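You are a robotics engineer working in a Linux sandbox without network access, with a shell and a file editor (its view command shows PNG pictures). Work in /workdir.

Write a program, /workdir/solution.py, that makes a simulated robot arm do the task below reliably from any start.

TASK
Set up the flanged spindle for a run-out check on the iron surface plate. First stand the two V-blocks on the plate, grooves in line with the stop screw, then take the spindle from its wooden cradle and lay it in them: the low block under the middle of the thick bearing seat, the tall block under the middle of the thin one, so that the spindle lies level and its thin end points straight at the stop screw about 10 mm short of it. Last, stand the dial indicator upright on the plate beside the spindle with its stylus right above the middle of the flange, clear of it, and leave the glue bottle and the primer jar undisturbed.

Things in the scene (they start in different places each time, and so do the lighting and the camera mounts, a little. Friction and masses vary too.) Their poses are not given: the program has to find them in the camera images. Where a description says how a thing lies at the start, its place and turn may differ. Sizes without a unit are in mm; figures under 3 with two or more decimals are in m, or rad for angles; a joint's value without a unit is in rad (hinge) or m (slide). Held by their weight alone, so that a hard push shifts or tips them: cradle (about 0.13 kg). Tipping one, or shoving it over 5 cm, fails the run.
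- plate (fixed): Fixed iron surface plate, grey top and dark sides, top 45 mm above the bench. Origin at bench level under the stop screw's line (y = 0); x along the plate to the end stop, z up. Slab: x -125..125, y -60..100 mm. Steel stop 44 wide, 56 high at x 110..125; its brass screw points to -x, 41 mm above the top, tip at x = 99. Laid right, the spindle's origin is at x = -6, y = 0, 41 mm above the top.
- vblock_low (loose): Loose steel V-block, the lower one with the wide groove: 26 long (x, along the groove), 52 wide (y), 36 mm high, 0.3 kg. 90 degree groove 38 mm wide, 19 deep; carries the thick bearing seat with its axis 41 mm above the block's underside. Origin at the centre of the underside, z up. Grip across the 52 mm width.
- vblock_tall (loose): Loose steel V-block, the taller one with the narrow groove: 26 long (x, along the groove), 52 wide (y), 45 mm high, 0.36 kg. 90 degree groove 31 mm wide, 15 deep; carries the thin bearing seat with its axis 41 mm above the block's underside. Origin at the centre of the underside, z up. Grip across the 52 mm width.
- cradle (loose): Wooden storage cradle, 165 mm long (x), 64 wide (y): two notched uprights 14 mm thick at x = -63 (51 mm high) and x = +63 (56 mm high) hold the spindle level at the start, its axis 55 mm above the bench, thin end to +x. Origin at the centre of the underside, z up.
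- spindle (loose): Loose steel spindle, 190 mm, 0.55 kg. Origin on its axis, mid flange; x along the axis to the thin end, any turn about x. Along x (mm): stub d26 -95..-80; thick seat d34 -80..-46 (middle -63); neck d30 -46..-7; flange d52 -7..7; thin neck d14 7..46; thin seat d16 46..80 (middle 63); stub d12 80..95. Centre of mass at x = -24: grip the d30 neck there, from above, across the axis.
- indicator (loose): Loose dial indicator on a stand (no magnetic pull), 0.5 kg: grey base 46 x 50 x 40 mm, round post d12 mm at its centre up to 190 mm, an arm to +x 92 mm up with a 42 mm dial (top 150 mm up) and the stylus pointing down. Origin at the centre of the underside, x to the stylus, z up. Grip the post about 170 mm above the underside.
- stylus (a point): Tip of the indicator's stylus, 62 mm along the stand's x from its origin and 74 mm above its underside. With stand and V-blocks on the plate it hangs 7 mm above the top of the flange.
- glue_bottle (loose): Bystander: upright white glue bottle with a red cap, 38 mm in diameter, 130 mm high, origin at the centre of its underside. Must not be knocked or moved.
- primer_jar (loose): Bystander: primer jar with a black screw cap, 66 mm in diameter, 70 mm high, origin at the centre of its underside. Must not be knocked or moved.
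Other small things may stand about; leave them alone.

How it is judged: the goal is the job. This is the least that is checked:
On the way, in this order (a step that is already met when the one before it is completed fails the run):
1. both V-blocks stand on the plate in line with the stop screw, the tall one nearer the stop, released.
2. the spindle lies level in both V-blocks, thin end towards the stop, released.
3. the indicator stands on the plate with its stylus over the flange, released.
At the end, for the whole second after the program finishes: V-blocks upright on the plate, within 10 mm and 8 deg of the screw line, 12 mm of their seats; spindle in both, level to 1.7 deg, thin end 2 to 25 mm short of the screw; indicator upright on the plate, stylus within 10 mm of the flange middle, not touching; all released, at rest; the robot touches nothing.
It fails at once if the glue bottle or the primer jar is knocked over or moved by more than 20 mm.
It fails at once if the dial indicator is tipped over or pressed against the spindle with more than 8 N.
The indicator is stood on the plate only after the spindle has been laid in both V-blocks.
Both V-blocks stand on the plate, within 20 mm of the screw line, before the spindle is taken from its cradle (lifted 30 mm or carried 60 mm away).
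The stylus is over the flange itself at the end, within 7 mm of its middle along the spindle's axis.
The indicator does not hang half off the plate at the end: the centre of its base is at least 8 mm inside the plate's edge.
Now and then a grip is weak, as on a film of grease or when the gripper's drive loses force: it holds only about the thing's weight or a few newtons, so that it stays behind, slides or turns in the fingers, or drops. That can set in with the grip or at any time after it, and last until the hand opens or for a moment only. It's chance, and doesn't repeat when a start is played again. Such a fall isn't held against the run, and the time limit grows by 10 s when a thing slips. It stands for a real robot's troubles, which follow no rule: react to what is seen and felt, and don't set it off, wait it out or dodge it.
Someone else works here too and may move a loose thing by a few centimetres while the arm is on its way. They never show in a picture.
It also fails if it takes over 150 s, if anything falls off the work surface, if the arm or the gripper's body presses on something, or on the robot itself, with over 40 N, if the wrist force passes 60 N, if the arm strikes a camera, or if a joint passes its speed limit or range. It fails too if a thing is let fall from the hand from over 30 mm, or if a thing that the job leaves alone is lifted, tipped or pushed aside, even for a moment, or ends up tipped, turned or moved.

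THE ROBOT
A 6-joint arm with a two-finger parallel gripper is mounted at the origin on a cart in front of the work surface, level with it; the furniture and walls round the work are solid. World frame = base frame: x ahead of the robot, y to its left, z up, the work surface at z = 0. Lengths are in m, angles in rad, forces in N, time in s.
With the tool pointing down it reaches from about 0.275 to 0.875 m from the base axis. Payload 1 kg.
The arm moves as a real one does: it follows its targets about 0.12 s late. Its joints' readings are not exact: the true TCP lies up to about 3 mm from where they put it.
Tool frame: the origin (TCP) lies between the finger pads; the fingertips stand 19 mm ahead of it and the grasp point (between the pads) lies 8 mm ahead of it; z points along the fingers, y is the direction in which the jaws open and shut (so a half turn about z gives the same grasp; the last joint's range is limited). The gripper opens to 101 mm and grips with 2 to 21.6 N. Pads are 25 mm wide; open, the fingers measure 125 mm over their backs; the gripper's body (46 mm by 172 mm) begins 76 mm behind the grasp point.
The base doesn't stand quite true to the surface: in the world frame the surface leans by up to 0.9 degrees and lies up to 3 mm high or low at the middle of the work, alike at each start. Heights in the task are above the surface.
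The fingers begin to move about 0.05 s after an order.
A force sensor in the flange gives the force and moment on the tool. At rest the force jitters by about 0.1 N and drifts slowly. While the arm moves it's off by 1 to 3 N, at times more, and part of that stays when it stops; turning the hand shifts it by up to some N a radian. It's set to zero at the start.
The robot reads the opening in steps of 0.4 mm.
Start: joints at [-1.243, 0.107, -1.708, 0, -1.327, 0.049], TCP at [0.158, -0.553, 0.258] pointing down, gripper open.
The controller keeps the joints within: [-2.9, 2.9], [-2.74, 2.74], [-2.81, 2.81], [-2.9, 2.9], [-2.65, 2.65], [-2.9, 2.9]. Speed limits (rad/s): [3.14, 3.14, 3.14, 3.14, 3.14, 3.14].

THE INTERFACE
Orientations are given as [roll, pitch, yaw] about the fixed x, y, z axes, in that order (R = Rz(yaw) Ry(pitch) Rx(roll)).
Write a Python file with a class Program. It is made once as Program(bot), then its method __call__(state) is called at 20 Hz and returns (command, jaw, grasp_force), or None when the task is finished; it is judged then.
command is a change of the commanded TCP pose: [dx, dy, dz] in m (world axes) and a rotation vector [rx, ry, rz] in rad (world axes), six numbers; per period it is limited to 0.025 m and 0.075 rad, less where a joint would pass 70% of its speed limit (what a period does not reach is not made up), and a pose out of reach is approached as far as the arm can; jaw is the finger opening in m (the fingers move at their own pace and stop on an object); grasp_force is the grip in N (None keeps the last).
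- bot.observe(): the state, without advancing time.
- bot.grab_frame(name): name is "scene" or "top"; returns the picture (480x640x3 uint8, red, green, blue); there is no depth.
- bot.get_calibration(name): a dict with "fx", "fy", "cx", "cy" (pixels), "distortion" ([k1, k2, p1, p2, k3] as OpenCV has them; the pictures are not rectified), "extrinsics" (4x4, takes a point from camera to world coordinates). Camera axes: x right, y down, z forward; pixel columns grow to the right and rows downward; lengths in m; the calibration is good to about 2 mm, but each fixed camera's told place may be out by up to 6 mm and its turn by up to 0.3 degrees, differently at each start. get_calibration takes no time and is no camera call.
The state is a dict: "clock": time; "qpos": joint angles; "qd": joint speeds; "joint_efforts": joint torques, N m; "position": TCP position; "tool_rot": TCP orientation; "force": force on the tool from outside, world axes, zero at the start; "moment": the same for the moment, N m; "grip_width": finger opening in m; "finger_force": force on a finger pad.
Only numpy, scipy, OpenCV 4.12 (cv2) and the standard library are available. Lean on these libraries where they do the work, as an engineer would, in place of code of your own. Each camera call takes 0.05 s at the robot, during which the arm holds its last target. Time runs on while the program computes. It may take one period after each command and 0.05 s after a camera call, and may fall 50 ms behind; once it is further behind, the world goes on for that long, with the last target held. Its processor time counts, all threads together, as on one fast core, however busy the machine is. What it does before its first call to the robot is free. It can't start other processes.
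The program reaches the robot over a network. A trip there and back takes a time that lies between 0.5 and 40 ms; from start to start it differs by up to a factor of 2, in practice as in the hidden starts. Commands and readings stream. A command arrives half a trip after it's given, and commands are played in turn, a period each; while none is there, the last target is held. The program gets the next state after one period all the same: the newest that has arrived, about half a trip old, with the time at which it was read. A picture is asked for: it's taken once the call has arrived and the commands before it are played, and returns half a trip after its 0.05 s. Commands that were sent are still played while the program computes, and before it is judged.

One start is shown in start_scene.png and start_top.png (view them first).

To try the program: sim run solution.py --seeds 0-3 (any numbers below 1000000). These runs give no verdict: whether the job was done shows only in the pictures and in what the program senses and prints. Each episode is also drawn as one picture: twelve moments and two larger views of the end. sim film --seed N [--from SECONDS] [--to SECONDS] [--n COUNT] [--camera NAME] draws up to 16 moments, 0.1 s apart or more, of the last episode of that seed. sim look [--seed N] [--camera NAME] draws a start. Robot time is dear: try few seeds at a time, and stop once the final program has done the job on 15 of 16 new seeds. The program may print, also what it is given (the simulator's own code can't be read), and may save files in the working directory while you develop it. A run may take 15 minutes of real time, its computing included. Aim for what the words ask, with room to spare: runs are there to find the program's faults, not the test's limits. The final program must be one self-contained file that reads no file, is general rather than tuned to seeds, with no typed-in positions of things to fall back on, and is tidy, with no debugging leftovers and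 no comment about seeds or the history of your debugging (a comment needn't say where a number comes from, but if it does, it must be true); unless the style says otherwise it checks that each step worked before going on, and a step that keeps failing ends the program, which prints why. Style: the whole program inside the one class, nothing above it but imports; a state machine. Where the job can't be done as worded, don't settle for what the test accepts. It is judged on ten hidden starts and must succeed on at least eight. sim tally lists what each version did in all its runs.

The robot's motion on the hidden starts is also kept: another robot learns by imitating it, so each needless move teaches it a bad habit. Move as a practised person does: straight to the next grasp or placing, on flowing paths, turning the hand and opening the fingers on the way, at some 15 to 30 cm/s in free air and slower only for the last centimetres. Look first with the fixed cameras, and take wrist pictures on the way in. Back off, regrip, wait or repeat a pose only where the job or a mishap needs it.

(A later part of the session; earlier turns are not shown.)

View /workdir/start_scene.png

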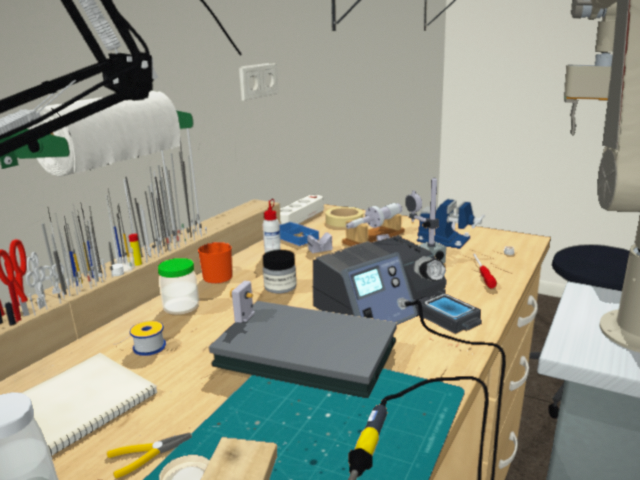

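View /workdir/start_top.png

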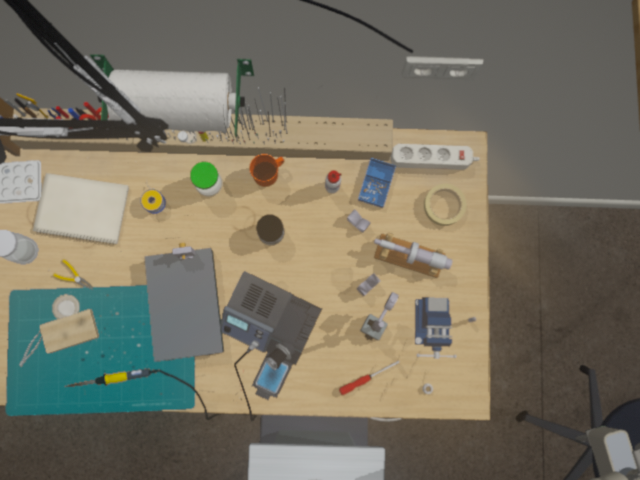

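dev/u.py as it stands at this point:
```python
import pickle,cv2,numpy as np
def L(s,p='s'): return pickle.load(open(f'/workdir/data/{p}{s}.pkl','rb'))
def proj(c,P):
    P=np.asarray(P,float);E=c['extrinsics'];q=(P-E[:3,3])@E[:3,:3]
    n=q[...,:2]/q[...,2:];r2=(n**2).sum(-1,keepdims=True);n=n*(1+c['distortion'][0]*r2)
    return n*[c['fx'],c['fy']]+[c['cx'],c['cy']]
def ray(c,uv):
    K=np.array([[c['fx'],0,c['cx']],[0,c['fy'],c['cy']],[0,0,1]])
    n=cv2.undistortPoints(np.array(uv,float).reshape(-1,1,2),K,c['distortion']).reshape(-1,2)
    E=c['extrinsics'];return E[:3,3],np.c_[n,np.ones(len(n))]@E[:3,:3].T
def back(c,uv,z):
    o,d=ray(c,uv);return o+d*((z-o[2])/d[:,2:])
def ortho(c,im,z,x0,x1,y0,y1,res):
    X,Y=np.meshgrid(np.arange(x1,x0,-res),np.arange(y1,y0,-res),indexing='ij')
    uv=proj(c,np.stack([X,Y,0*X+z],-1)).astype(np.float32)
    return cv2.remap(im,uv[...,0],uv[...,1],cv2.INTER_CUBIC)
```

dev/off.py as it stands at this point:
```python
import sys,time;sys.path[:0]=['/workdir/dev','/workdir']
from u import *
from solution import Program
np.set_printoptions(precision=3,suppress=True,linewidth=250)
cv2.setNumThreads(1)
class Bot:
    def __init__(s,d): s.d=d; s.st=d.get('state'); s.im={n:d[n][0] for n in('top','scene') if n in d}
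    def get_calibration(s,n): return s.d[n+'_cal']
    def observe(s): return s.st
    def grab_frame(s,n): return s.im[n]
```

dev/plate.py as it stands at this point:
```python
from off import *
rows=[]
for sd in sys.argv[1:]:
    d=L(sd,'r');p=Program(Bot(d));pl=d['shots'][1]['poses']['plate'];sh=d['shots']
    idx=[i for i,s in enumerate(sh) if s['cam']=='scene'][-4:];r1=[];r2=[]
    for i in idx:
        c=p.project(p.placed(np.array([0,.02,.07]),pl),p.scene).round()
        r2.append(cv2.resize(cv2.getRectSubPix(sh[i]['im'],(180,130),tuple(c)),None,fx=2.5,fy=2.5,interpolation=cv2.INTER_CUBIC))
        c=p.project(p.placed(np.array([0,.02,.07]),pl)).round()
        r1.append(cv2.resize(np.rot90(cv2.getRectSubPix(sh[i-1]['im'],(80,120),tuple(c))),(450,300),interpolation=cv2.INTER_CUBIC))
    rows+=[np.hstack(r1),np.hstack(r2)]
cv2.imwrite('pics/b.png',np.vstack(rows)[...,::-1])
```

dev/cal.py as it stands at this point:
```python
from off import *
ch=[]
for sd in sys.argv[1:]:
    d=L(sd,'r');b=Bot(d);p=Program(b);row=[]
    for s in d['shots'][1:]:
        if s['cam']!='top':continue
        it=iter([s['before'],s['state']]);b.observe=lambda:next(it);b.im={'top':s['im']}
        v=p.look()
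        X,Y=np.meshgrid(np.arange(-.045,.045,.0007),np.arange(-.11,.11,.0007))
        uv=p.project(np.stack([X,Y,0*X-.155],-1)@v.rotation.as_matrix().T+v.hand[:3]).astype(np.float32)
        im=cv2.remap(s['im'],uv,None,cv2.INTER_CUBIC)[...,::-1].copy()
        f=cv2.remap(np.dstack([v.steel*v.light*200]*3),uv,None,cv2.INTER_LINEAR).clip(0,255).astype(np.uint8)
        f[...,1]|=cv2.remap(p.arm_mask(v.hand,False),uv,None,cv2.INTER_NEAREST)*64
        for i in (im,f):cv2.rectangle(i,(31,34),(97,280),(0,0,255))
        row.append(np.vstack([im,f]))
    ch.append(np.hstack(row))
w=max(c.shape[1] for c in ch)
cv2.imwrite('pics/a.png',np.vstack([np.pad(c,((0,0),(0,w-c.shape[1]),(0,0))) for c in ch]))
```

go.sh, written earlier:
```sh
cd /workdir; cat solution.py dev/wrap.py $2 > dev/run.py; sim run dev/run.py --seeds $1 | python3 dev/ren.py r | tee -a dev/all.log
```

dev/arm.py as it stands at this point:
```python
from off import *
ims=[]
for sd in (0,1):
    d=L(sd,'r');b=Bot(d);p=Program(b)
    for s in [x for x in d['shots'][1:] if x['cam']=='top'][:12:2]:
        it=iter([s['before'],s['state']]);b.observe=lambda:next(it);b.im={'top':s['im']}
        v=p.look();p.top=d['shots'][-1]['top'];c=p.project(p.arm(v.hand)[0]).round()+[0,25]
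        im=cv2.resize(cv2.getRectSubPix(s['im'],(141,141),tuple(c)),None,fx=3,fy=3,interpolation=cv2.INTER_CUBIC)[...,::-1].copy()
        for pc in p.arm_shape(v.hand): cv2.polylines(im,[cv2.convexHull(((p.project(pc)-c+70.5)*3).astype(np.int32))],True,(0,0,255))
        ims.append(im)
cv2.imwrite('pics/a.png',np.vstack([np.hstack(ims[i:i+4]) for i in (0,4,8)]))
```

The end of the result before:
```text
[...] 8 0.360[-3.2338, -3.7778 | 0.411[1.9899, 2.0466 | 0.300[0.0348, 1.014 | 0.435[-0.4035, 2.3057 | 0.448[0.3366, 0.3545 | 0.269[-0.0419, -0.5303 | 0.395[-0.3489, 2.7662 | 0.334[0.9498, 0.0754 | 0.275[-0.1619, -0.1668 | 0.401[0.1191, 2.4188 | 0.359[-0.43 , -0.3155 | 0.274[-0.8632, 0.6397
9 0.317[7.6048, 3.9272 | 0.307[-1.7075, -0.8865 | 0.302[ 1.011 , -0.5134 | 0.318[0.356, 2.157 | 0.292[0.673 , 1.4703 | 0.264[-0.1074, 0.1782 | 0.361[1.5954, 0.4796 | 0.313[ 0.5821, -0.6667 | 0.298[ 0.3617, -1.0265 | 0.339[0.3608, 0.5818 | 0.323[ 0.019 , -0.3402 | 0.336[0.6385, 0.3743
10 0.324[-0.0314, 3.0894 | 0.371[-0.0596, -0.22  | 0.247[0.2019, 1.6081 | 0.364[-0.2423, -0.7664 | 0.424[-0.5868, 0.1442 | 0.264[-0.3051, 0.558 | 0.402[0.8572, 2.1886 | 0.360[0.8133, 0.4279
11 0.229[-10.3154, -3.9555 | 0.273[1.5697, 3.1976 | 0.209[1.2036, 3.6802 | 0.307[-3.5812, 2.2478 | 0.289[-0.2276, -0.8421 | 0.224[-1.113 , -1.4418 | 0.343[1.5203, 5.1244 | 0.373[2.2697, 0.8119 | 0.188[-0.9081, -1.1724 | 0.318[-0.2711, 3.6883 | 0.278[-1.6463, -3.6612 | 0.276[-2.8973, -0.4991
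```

```bash
cd /workdir; cat dev/x1.py > dev/x2.py; cat >> dev/x2.py <<'E'
    def command(self):
        if self.state=='carry':
            if not hasattr(self,'n0') :
                self.n0=len(self.path); self.frac=np.random.default_rng(int(abs(self.poses['plate'][0])*1e6)).uniform(.3,.8)
            if len(self.path)<self.n0*self.frac: self.jaw=self.grasp.width+0.004; self.k=getattr(self,'k',0)+1
            if getattr(self,'k',0)>3: self.jaw=0
        return Base.command(self)
E
bash dev/go.sh 12-17 dev/x2.py | grep -v drawn
cat > dev/last.py <<'E'
from u import *
import sys
ims=[]
for sd in sys.argv[1:]:
    sh=L(sd,'r')['shots'];t=[s for s in sh if s['cam']=='top'][-1]['im'];c=[s for s in sh if s['cam']=='scene'][-1]['im']
    ims.append(np.hstack([cv2.resize(t[150:390,130:490],None,fx=1.5,fy=1.5,interpolation=cv2.INTER_CUBIC),cv2.resize(c[180:420,180:440],None,fx=1.5,fy=1.5,interpolation=cv2.INTER_CUBIC)]))
    cv2.putText(ims[-1],sd,(5,25),0,.8,(255,0,0),2)
if len(ims)%2: ims.append(0*ims[0])
cv2.imwrite('pics/a.png',np.vstack([np.hstack(ims[i:i+2]) for i in range(0,len(ims),2)])[...,::-1])
E
python3 dev/last.py 12 13 14 15 16 17 7 10
```

View /workdir/pics/a.png

```text
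seed 12: ran (10.9 s, 0.28 s of it while the program computed)
  peaks (forces smoothed over 0.04 s; joint_speed as a share of its limit): {'wrist_N': 4.92, 'joint_speed': 0.25}
  printed:
    GIVE UP carry tall dropped
    0.00:survey/No 0.44:approach/ta 4.68:carry/ta 6.13:peek/ta 9.46:finished/ta
seed 13: ran (11.82 s, 0.3 s of it while the program computed)
  peaks (forces smoothed over 0.04 s; joint_speed as a share of its limit): {'wrist_N': 5.0, 'joint_speed': 0.31}; upsets: ['vblock_low was moved 32 mm at 2.4 s']
  printed:
    GIVE UP carry low dropped
    0.00:survey/No 0.46:approach/lo 4.55:carry/lo 6.80:peek/lo 10.38:finished/lo
seed 14: ran (9.89 s, 0.3 s of it while the program computed)
  peaks (forces smoothed over 0.04 s; joint_speed as a share of its limit): {'wrist_N': 5.29, 'joint_speed': 0.18}
  printed:
    GIVE UP carry tall dropped
    0.00:survey/No 0.46:approach/ta 4.14:carry/ta 5.24:peek/ta 8.47:finished/ta
seed 15: ran (10.23 s, 0.28 s of it while the program computed)
  peaks (forces smoothed over 0.04 s; joint_speed as a share of its limit): {'wrist_N': 4.87, 'joint_speed': 0.18}
  printed:
    GIVE UP carry low dropped
    0.00:survey/No 0.44:approach/lo 4.48:carry/lo 5.58:peek/lo 8.81:finished/lo
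seed 16: ran (11.52 s, 0.28 s of it while the program computed)
  peaks (forces smoothed over 0.04 s; joint_speed as a share of its limit): {'wrist_N': 6.3, 'joint_speed': 0.3}; upsets: ['vblock_low was moved 20 mm at 5.0 s']
  printed:
    GIVE UP carry tall dropped
    0.00:survey/No 0.44:approach/ta 4.44:carry/ta 6.44:peek/ta 10.07:finished/ta
seed 17: ran (11.32 s, 0.32 s of it while the program computed)
  peaks (forces smoothed over 0.04 s; joint_speed as a share of its limit): {'wrist_N': 5.07, 'joint_speed': 0.17}
  printed:
    GIVE UP carry low dropped
    0.00:survey/No 0.47:approach/lo 4.82:carry/lo 6.47:peek/lo 9.90:finished/lo
6 run
```

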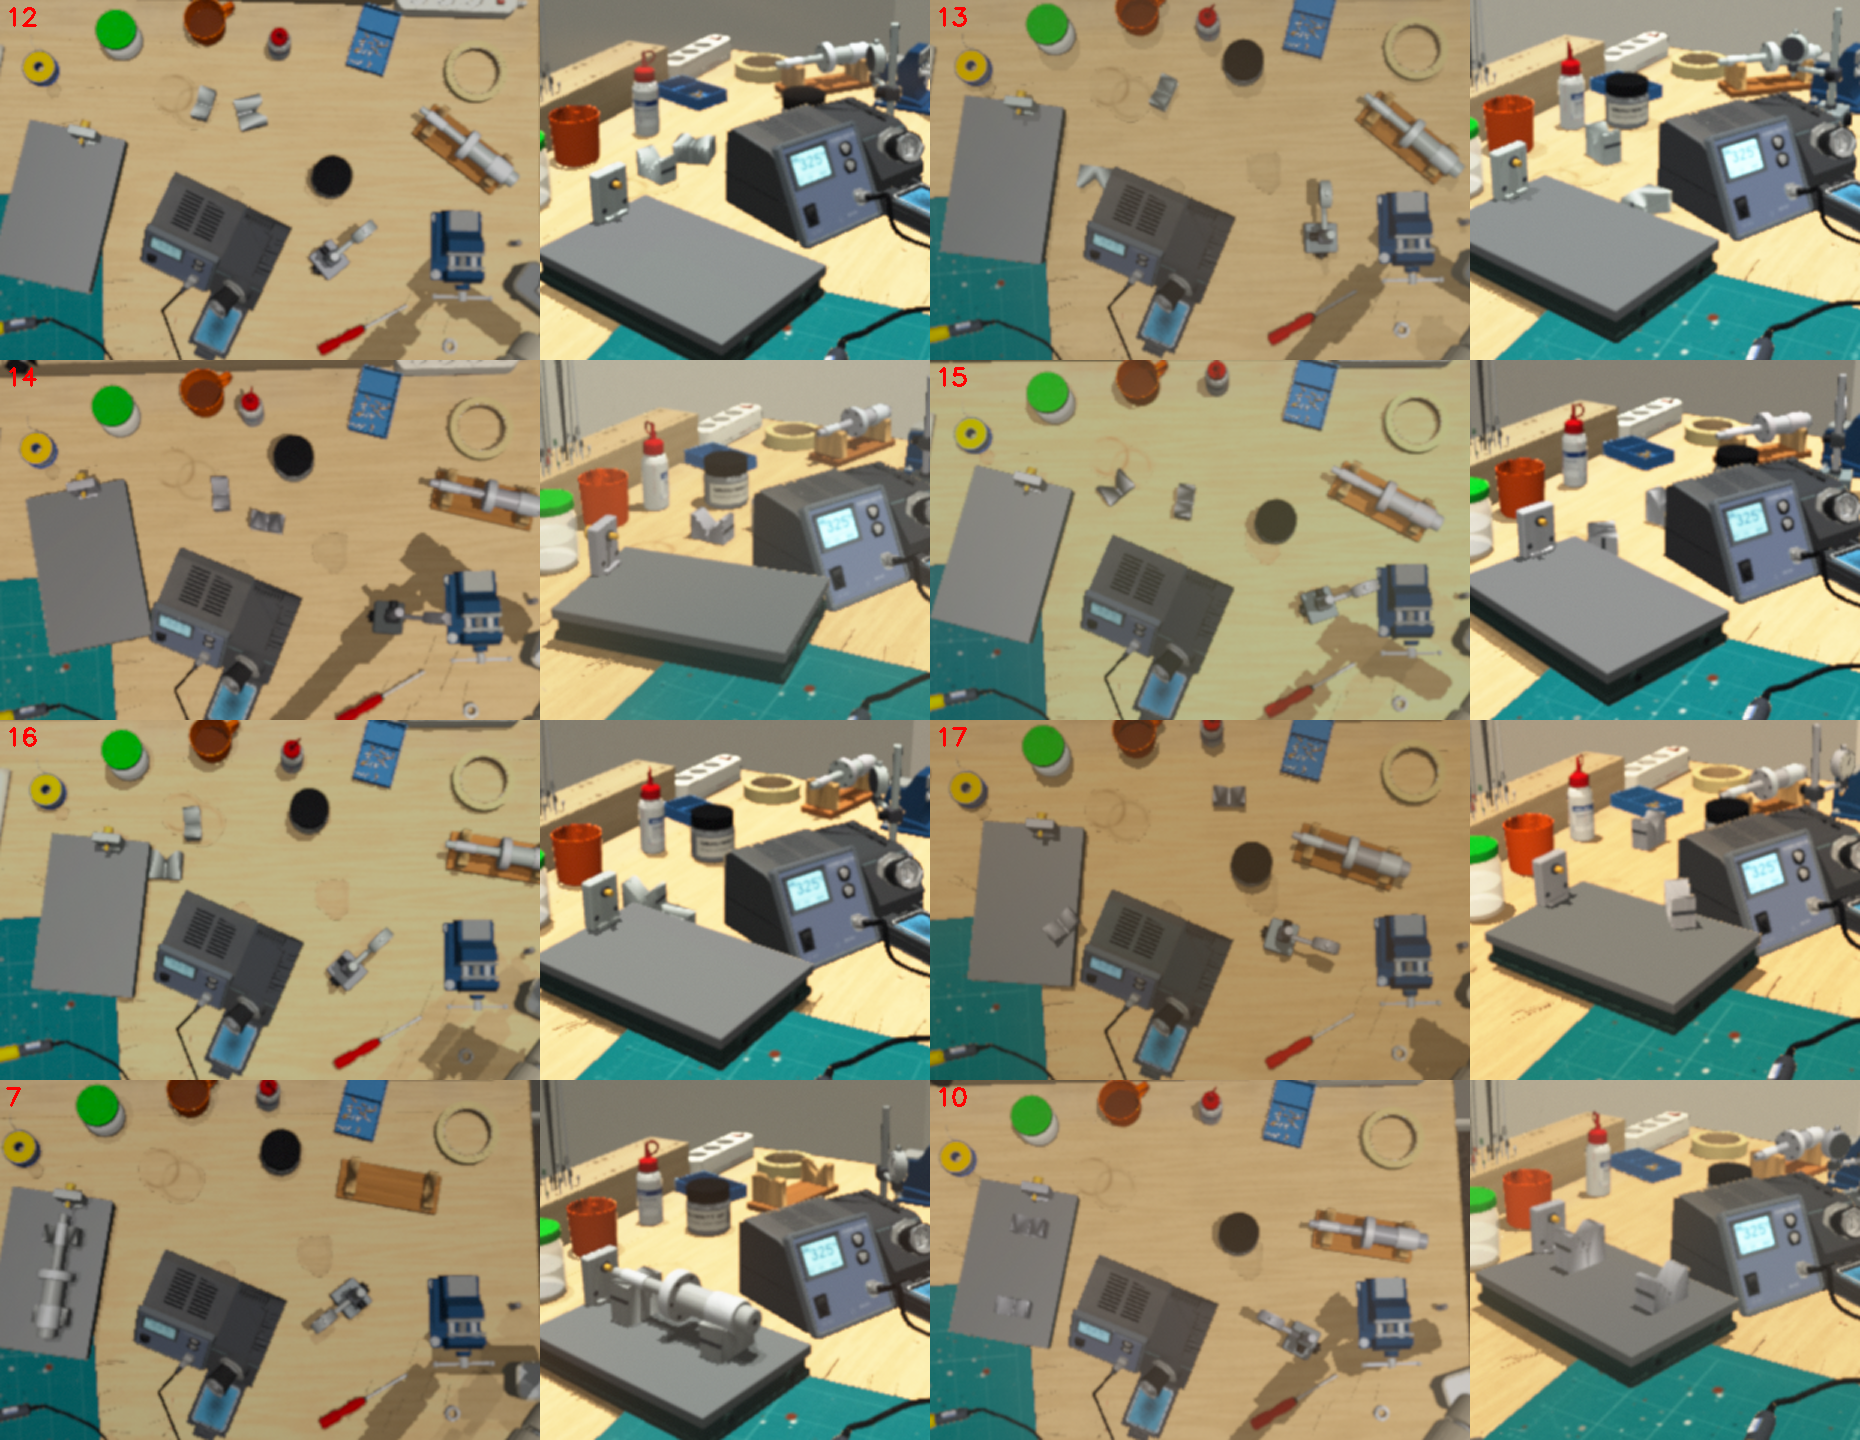

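```bash
cd /workdir; python3 - <<'E'
import sys;sys.path.insert(0,'dev')
from u import *
for sd,t in ((2,3.3),(3,3.0),(8,3.7),(9,3.0),(13,2.4),(16,5.0)):
    d=L(sd,'r');T=np.array([l['s']['clock'] for l in d['log']]);P=np.array([l['s']['position'] for l in d['log']])
    print(sd,[round(np.linalg.norm(d['shots'][1]['poses']['low'][:3]-P[np.argmin(abs(T-t-e))]),3) for e in(-.05,.05)])
E
cat > dev/e1.py <<'E'
from off import *
def edges(pic,bg):
    f=cv2.log(cv2.cvtColor(pic,cv2.COLOR_RGB2GRAY).astype(np.float32)+10)-cv2.log(cv2.cvtColor(bg,cv2.COLOR_RGB2GRAY).astype(np.float32)+10)
    gx,gy=cv2.Sobel(f,-1,1,0,scale=1/8),cv2.Sobel(f,-1,0,1,scale=1/8)
    e=cv2.GaussianBlur(gx*gx+gy*gy,(0,0),SIG)+EPS**2
    return cv2.merge([(gx*gx-gy*gy)/e,2*gx*gy/e])
SIG,EPS=float(sys.argv[1]),float(sys.argv[2])
def match(p,views,shape,near,reach,yaws):
    g=np.arange(-reach,reach+1e-9,.001);grid=np.dstack([*np.meshgrid(g,g),np.zeros((len(g),)*2)]);best=(-1,)
    for yaw in yaws:
        pose=np.r_[near[:3],yaw];tot=0;per=[]
        for cam,F,hid in views:
            pts,n=p.outline(shape,pose,cam);px=p.project(p.placed(pts,pose),cam)
            ok=hid[px[:,1].round().astype(int),px[:,0].round().astype(int)]==0;px,n=px[ok],n[ok]
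            if not ok.any(): per.append(0*grid[...,0]);continue
            mid=p.placed(pts.mean(0),pose);sh=p.project(mid+grid,cam)-p.project(mid,cam)
            at=(px[None]+sh.reshape(-1,1,2)).astype(np.float32)
            r=cv2.remap(F,at,None,cv2.INTER_LINEAR).reshape(len(at),-1)@np.c_[n[:,0]**2-n[:,1]**2,2*n[:,0]*n[:,1]].ravel().astype(np.float32)
            per.append(r.reshape(grid.shape[:2])/len(px))
        tot=np.mean(per,0);i=np.unravel_index(tot.argmax(),tot.shape)
        if tot[i]>best[0]: best=(tot[i],np.r_[near[:3]+grid[i],yaw],[round(float(x[i]),2) for x in per])
    return best
def sil(p,shape,pose,cam):
    m=np.zeros((480,640),np.uint8)
    for pc in shape: cv2.fillConvexPoly(m,cv2.convexHull((16*p.project(p.placed(pc,pose),cam)).astype(np.int32)),1,shift=4)
    return m
for sd in range(12):
    d=L(sd,'r');b=Bot(d);p=Program(b);sh=d['shots'];s0=L(sd);bg={n:s0[n][0] for n in('top','scene')}
    out=''
    for i,s in enumerate(sh):
        if s['cam']!='scene' or not s['seated'] or s['mode']=='peek':continue
        p.top=s['top'];p.poses=s['poses'];pl=p.poses['plate']
        # register the scene camera on the plate
        face=p.shapes['plate'][:1];col=np.median(bg['scene'][sil(p,face,pl,p.scene)>0],0);un=np.abs(bg['scene']-col).max(2).astype(np.float32)
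        pts,n=p.outline(face,pl,p.scene);px=p.project(p.placed(pts,pl),p.scene);g=np.arange(-12,12.1,.5);S=np.dstack(np.meshgrid(g,g)).reshape(-1,1,2);un=np.minimum(un,40)
        r=(cv2.remap(un,(px+n+S).astype(np.float32),None,1)-cv2.remap(un,(px-n+S).astype(np.float32),None,1)).mean(1);p.scene.centre=p.scene.centre+S[r.argmax(),0]
        it=iter([sh[i-1]['before'],sh[i-1]['state']]);b.observe=lambda:next(it);b.im={'top':sh[i-1]['im']};v=p.look()
        prev=set() if len(s['seated'])==1 else prev
        name=(s['seated']-prev).pop();prev=s['seated']
        views=[]
        for cam,pic,k in ((p.top,sh[i-1]['im'],'top'),(p.scene,s['im'],'scene')):
            hid=sil(p,p.arm_shape(v.hand),np.zeros(4),cam);views.append((cam,edges(pic,bg[k]),hid))
        pose=p.poses[name];t=time.process_time()
        sc,q,per=match(p,views,p.shapes[name],pose,.012,pose[3]+(.02 if name=='spindle' else .05)*np.arange(-2,3));t=time.process_time()-t
        seat=p.compose(pl,p.SEATS[name]) if name!='indicator' else p.seat(name)
        e=p.relative(np.r_[pose[:3],pl[3]],q);e2=p.relative(np.r_[seat[:3],pl[3]],q)
        out+='\n   %-9s %.2f %s vs dead %s %.2f vs seat %s t=%.0f'%(name,sc,per,(e[:2]*1e3).round(1),q[3]-pose[3],(e2[:2]*1e3).round(1),t*1e3)
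        if name in p.BLOCKS:
            o=match(p,views,p.shapes['low' if name=='tall' else 'tall'],pose,.012,pose[3]+.05*np.arange(-2,3));out+=' other %.2f %s'%(o[0],o[2])
        w=pose+[.03,.01,0,0];o=match(p,views,p.shapes[name],w,.012,pose[3]+.05*np.arange(-2,3));out+=' off %.2f'%o[0]
    print(sd,(p.scene.centre-[d['scene_cal']['cx'],d['scene_cal']['cy']]),out)
E
python3 dev/e1.py 1.5 0.015
```

```text
2 [np.float64(0.218), np.float64(0.202)]
3 [np.float64(0.322), np.float64(0.309)]
8 [np.float64(0.207), np.float64(0.186)]
9 [np.float64(0.223), np.float64(0.197)]
13 [np.float64(0.304), np.float64(0.284)]
16 [np.float64(0.298), np.float64(0.279)]
0 [3.5 0.5] 
   low       0.41 [0.18, 0.63] vs dead [-11.8  -2.3] 0.00 vs seat [ -9.8 -10.5] t=12 other 0.29 [0.32, 0.25] off 0.11
   tall      0.64 [0.56, 0.71] vs dead [-0.3  1. ] 0.00 vs seat [0.6 1.9] t=12 other 0.48 [0.91, 0.04] off 0.12
   spindle   0.75 [0.97, 0.54] vs dead [4.1 0.1] 0.00 vs seat [ 5.9 -3.2] t=31 off 0.35
   indicator 0.54 [0.48, 0.59] vs dead [-1.7 -1.5] 0.00 vs seat [-0.6 -0.4] t=134 off 0.18
1 [-3.5  1. ] 
   low       0.62 [0.61, 0.63] vs dead [-1.5  2.4] -0.05 vs seat [0.5 1.5] t=48 other 0.48 [0.76, 0.19] off 0.05
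   tall      0.73 [0.53, 0.93] vs dead [-7.4  3.7] -0.05 vs seat [-3.2  2.6] t=12 other 0.58 [0.52, 0.63] off 0.04
   spindle   0.67 [0.81, 0.53] vs dead [-2.3  3.6] -0.02 vs seat [-0.9  2.3] t=33 off 0.33
   indicator 0.56 [0.62, 0.49] vs dead [-4.7  2.1] 0.10 vs seat [-3.1  2.7] t=120 off 0.17
2 [-1.  6.] 
   low       0.54 [0.21, 0.87] vs dead [ 4.  13.3] -0.10 vs seat [ 4.7 15.2] t=48 other 0.46 [0.72, 0.2] off 0.15
   tall      0.70 [0.63, 0.76] vs dead [ 1.4 -1.7] 0.00 vs seat [ 2.9 -0.8] t=14 other 0.64 [0.65, 0.63] off 0.08
   spindle   0.54 [0.57, 0.51] vs dead [2.5 6.8] -0.04 vs seat [4.6 8.1] t=29 off 0.33
   indicator 0.61 [0.66, 0.55] vs dead [-0.5 -2.2] 0.00 vs seat [ 0.3 -1.1] t=118 off 0.14
3 [-2.  -0.5] 
   tall      0.79 [0.81, 0.76] vs dead [-0.1 -2. ] 0.00 vs seat [ 1.2 -1. ] t=46 other 0.58 [1.16, -0.0] off 0.20
   low       1.04 [0.92, 1.16] vs dead [ 1. -1.] 0.05 vs seat [ 2.4 -1.2] t=12 other 0.85 [0.97, 0.73] off 0.21
   spindle   0.69 [0.6, 0.78] vs dead [-0. -1.] 0.00 vs seat [ 1.1 -1.3] t=30 off 0.39
   indicator 0.68 [0.65, 0.71] vs dead [-1. -1.] 0.00 vs seat [ 0.2 -0.3] t=110 off 0.14
4 [-0.5  0. ] 
   low       0.79 [0.44, 1.14] vs dead [ 0.5 -1.9] 0.00 vs seat [ 2.7 -1.6] t=47 other 0.73 [0.56, 0.9] off 0.13
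   tall      0.98 [0.96, 1.0] vs dead [1.  0.2] 0.05 vs seat [3.2 1.9] t=12 other 0.70 [0.85, 0.54] off 0.13
   spindle   0.65 [0.8, 0.51] vs dead [ 1.2 -0.7] 0.00 vs seat [2.4 0.8] t=28 off 0.30
   indicator 0.63 [0.72, 0.54] vs dead [ 1.5 -1.7] -0.05 vs seat [ 2.3 -0.8] t=106 off 0.19
5 [-5.5 -0.5] 
   tall      0.69 [1.04, 0.34] vs dead [-0.3  2. ] 0.05 vs seat [1.  2.5] t=49 other 0.62 [1.01, 0.23] off 0.19
   low       0.79 [0.52, 1.06] vs dead [-0.3 -5.1] 0.00 vs seat [ 1.8 -5.3] t=12 other 0.68 [0.61, 0.75] off 0.11
   spindle   0.67 [0.81, 0.53] vs dead [-0.7 -2.1] 0.02 vs seat [ 0.3 -1.4] t=28 off 0.25
   indicator 0.53 [0.58, 0.48] vs dead [-0.6 -3.1] -0.05 vs seat [ 0.5 -2.3] t=110 off 0.13
6 [-3.  -1.5] 
   low       0.73 [0.74, 0.73] vs dead [ 0.1 -1. ] 0.00 vs seat [-0.3 -0.6] t=47 other 0.57 [0.72, 0.42] off 0.12
   tall      0.67 [0.59, 0.74] vs dead [0.9 1.1] 0.00 vs seat [2.  1.3] t=11 other 0.51 [0.61, 0.41] off 0.12
   spindle   0.71 [0.79, 0.64] vs dead [ 1.1 -0.9] 0.02 vs seat [ 1.9 -0.7] t=29 off 0.35
   indicator 0.54 [0.49, 0.58] vs dead [-0.9 -1.1] -0.05 vs seat [ 0.2 -0.3] t=114 off 0.15
7 [1.  3.5] 
   tall      0.88 [0.85, 0.91] vs dead [-0.8 -1.1] 0.00 vs seat [-0.6 -0.3] t=48 other 0.74 [0.87, 0.6] off 0.14
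   low       0.96 [0.64, 1.27] vs dead [-1.  -0.2] 0.00 vs seat [ 1.4 -1.7] t=12 other 0.82 [0.74, 0.9] off 0.09
   spindle   0.61 [0.72, 0.51] vs dead [-0.8 -1.1] 0.00 vs seat [ 0.5 -0.6] t=29 off 0.29
8 [-1.5 -2. ] 
   tall      0.49 [0.38, 0.6] vs dead [0.1 1. ] 0.00 vs seat [1.7 1.3] t=10 other 0.44 [0.58, 0.31] off 0.15
   low       0.58 [0.64, 0.53] vs dead [ 2.7 -2.4] 0.00 vs seat [ 4.9 -3. ] t=10 other 0.49 [0.65, 0.34] off 0.10
   spindle   0.69 [0.76, 0.61] vs dead [ 1.  -0.1] 0.00 vs seat [2.7 0.1] t=28 off 0.37
   indicator 0.61 [0.67, 0.55] vs dead [0.1 1. ] -0.05 vs seat [1.6 1.8] t=106 off 0.18
9 [2. 2.] 
   low       0.14 [-0.0, 0.28] vs dead [-13.2  -8.4] -0.10 vs seat [-11.3  -8.8] t=32 other 0.12 [0.0, 0.25] off 0.22
   tall      0.77 [0.53, 1.01] vs dead [1.1 0.9] 0.00 vs seat [3.6 1.7] t=12 other 0.62 [0.57, 0.67] off 0.17
   spindle   0.71 [0.78, 0.63] vs dead [ 2.  -0.3] 0.02 vs seat [4.2 0.4] t=29 off 0.37
   indicator 0.48 [0.47, 0.49] vs dead [-1.   0.1] 0.00 vs seat [0.8 0.8] t=111 off 0.13
10 [-0.5  0.5] 
   low       0.68 [0.44, 0.91] vs dead [-2.9 -0.6] 0.00 vs seat [-1.2  0.6] t=49 other 0.41 [0.49, 0.33] off 0.14
   tall      0.66 [0.59, 0.74] vs dead [2.  0.4] -0.05 vs seat [3.2 1.3] t=11 other 0.49 [0.66, 0.32] off 0.10
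11 [-3.   3.5] 
   low       0.76 [0.25, 1.28] vs dead [  0.3 -12.4] 0.00 vs seat [ 2.5 -9.5] t=13 other 0.55 [0.44, 0.67] off 0.20
   tall      0.63 [0.35, 0.91] vs dead [ 1.7 -9.9] 0.00 vs seat [ 3.  -9.5] t=13 other 0.44 [0.54, 0.33] off 0.10
   spindle   0.62 [0.32, 0.92] vs dead [  0.  -11.4] 0.02 vs seat [ 1.2 -9.6] t=31 off 0.29
   indicator 0.38 [0.6, 0.15] vs dead [-1.4  8.9] 0.00 vs seat [-0.5 10.2] t=133 off 0.14
```

```bash
cd /workdir; python3 dev/plate.py 11 9; sed -i 's/^        v=p.look()$/        p.top=d["shots"][-1]["top"];v=p.look()/' dev/cal.py; python3 dev/cal.py 11 8
```

View /workdir/pics/a.png

View /workdir/pics/b.png

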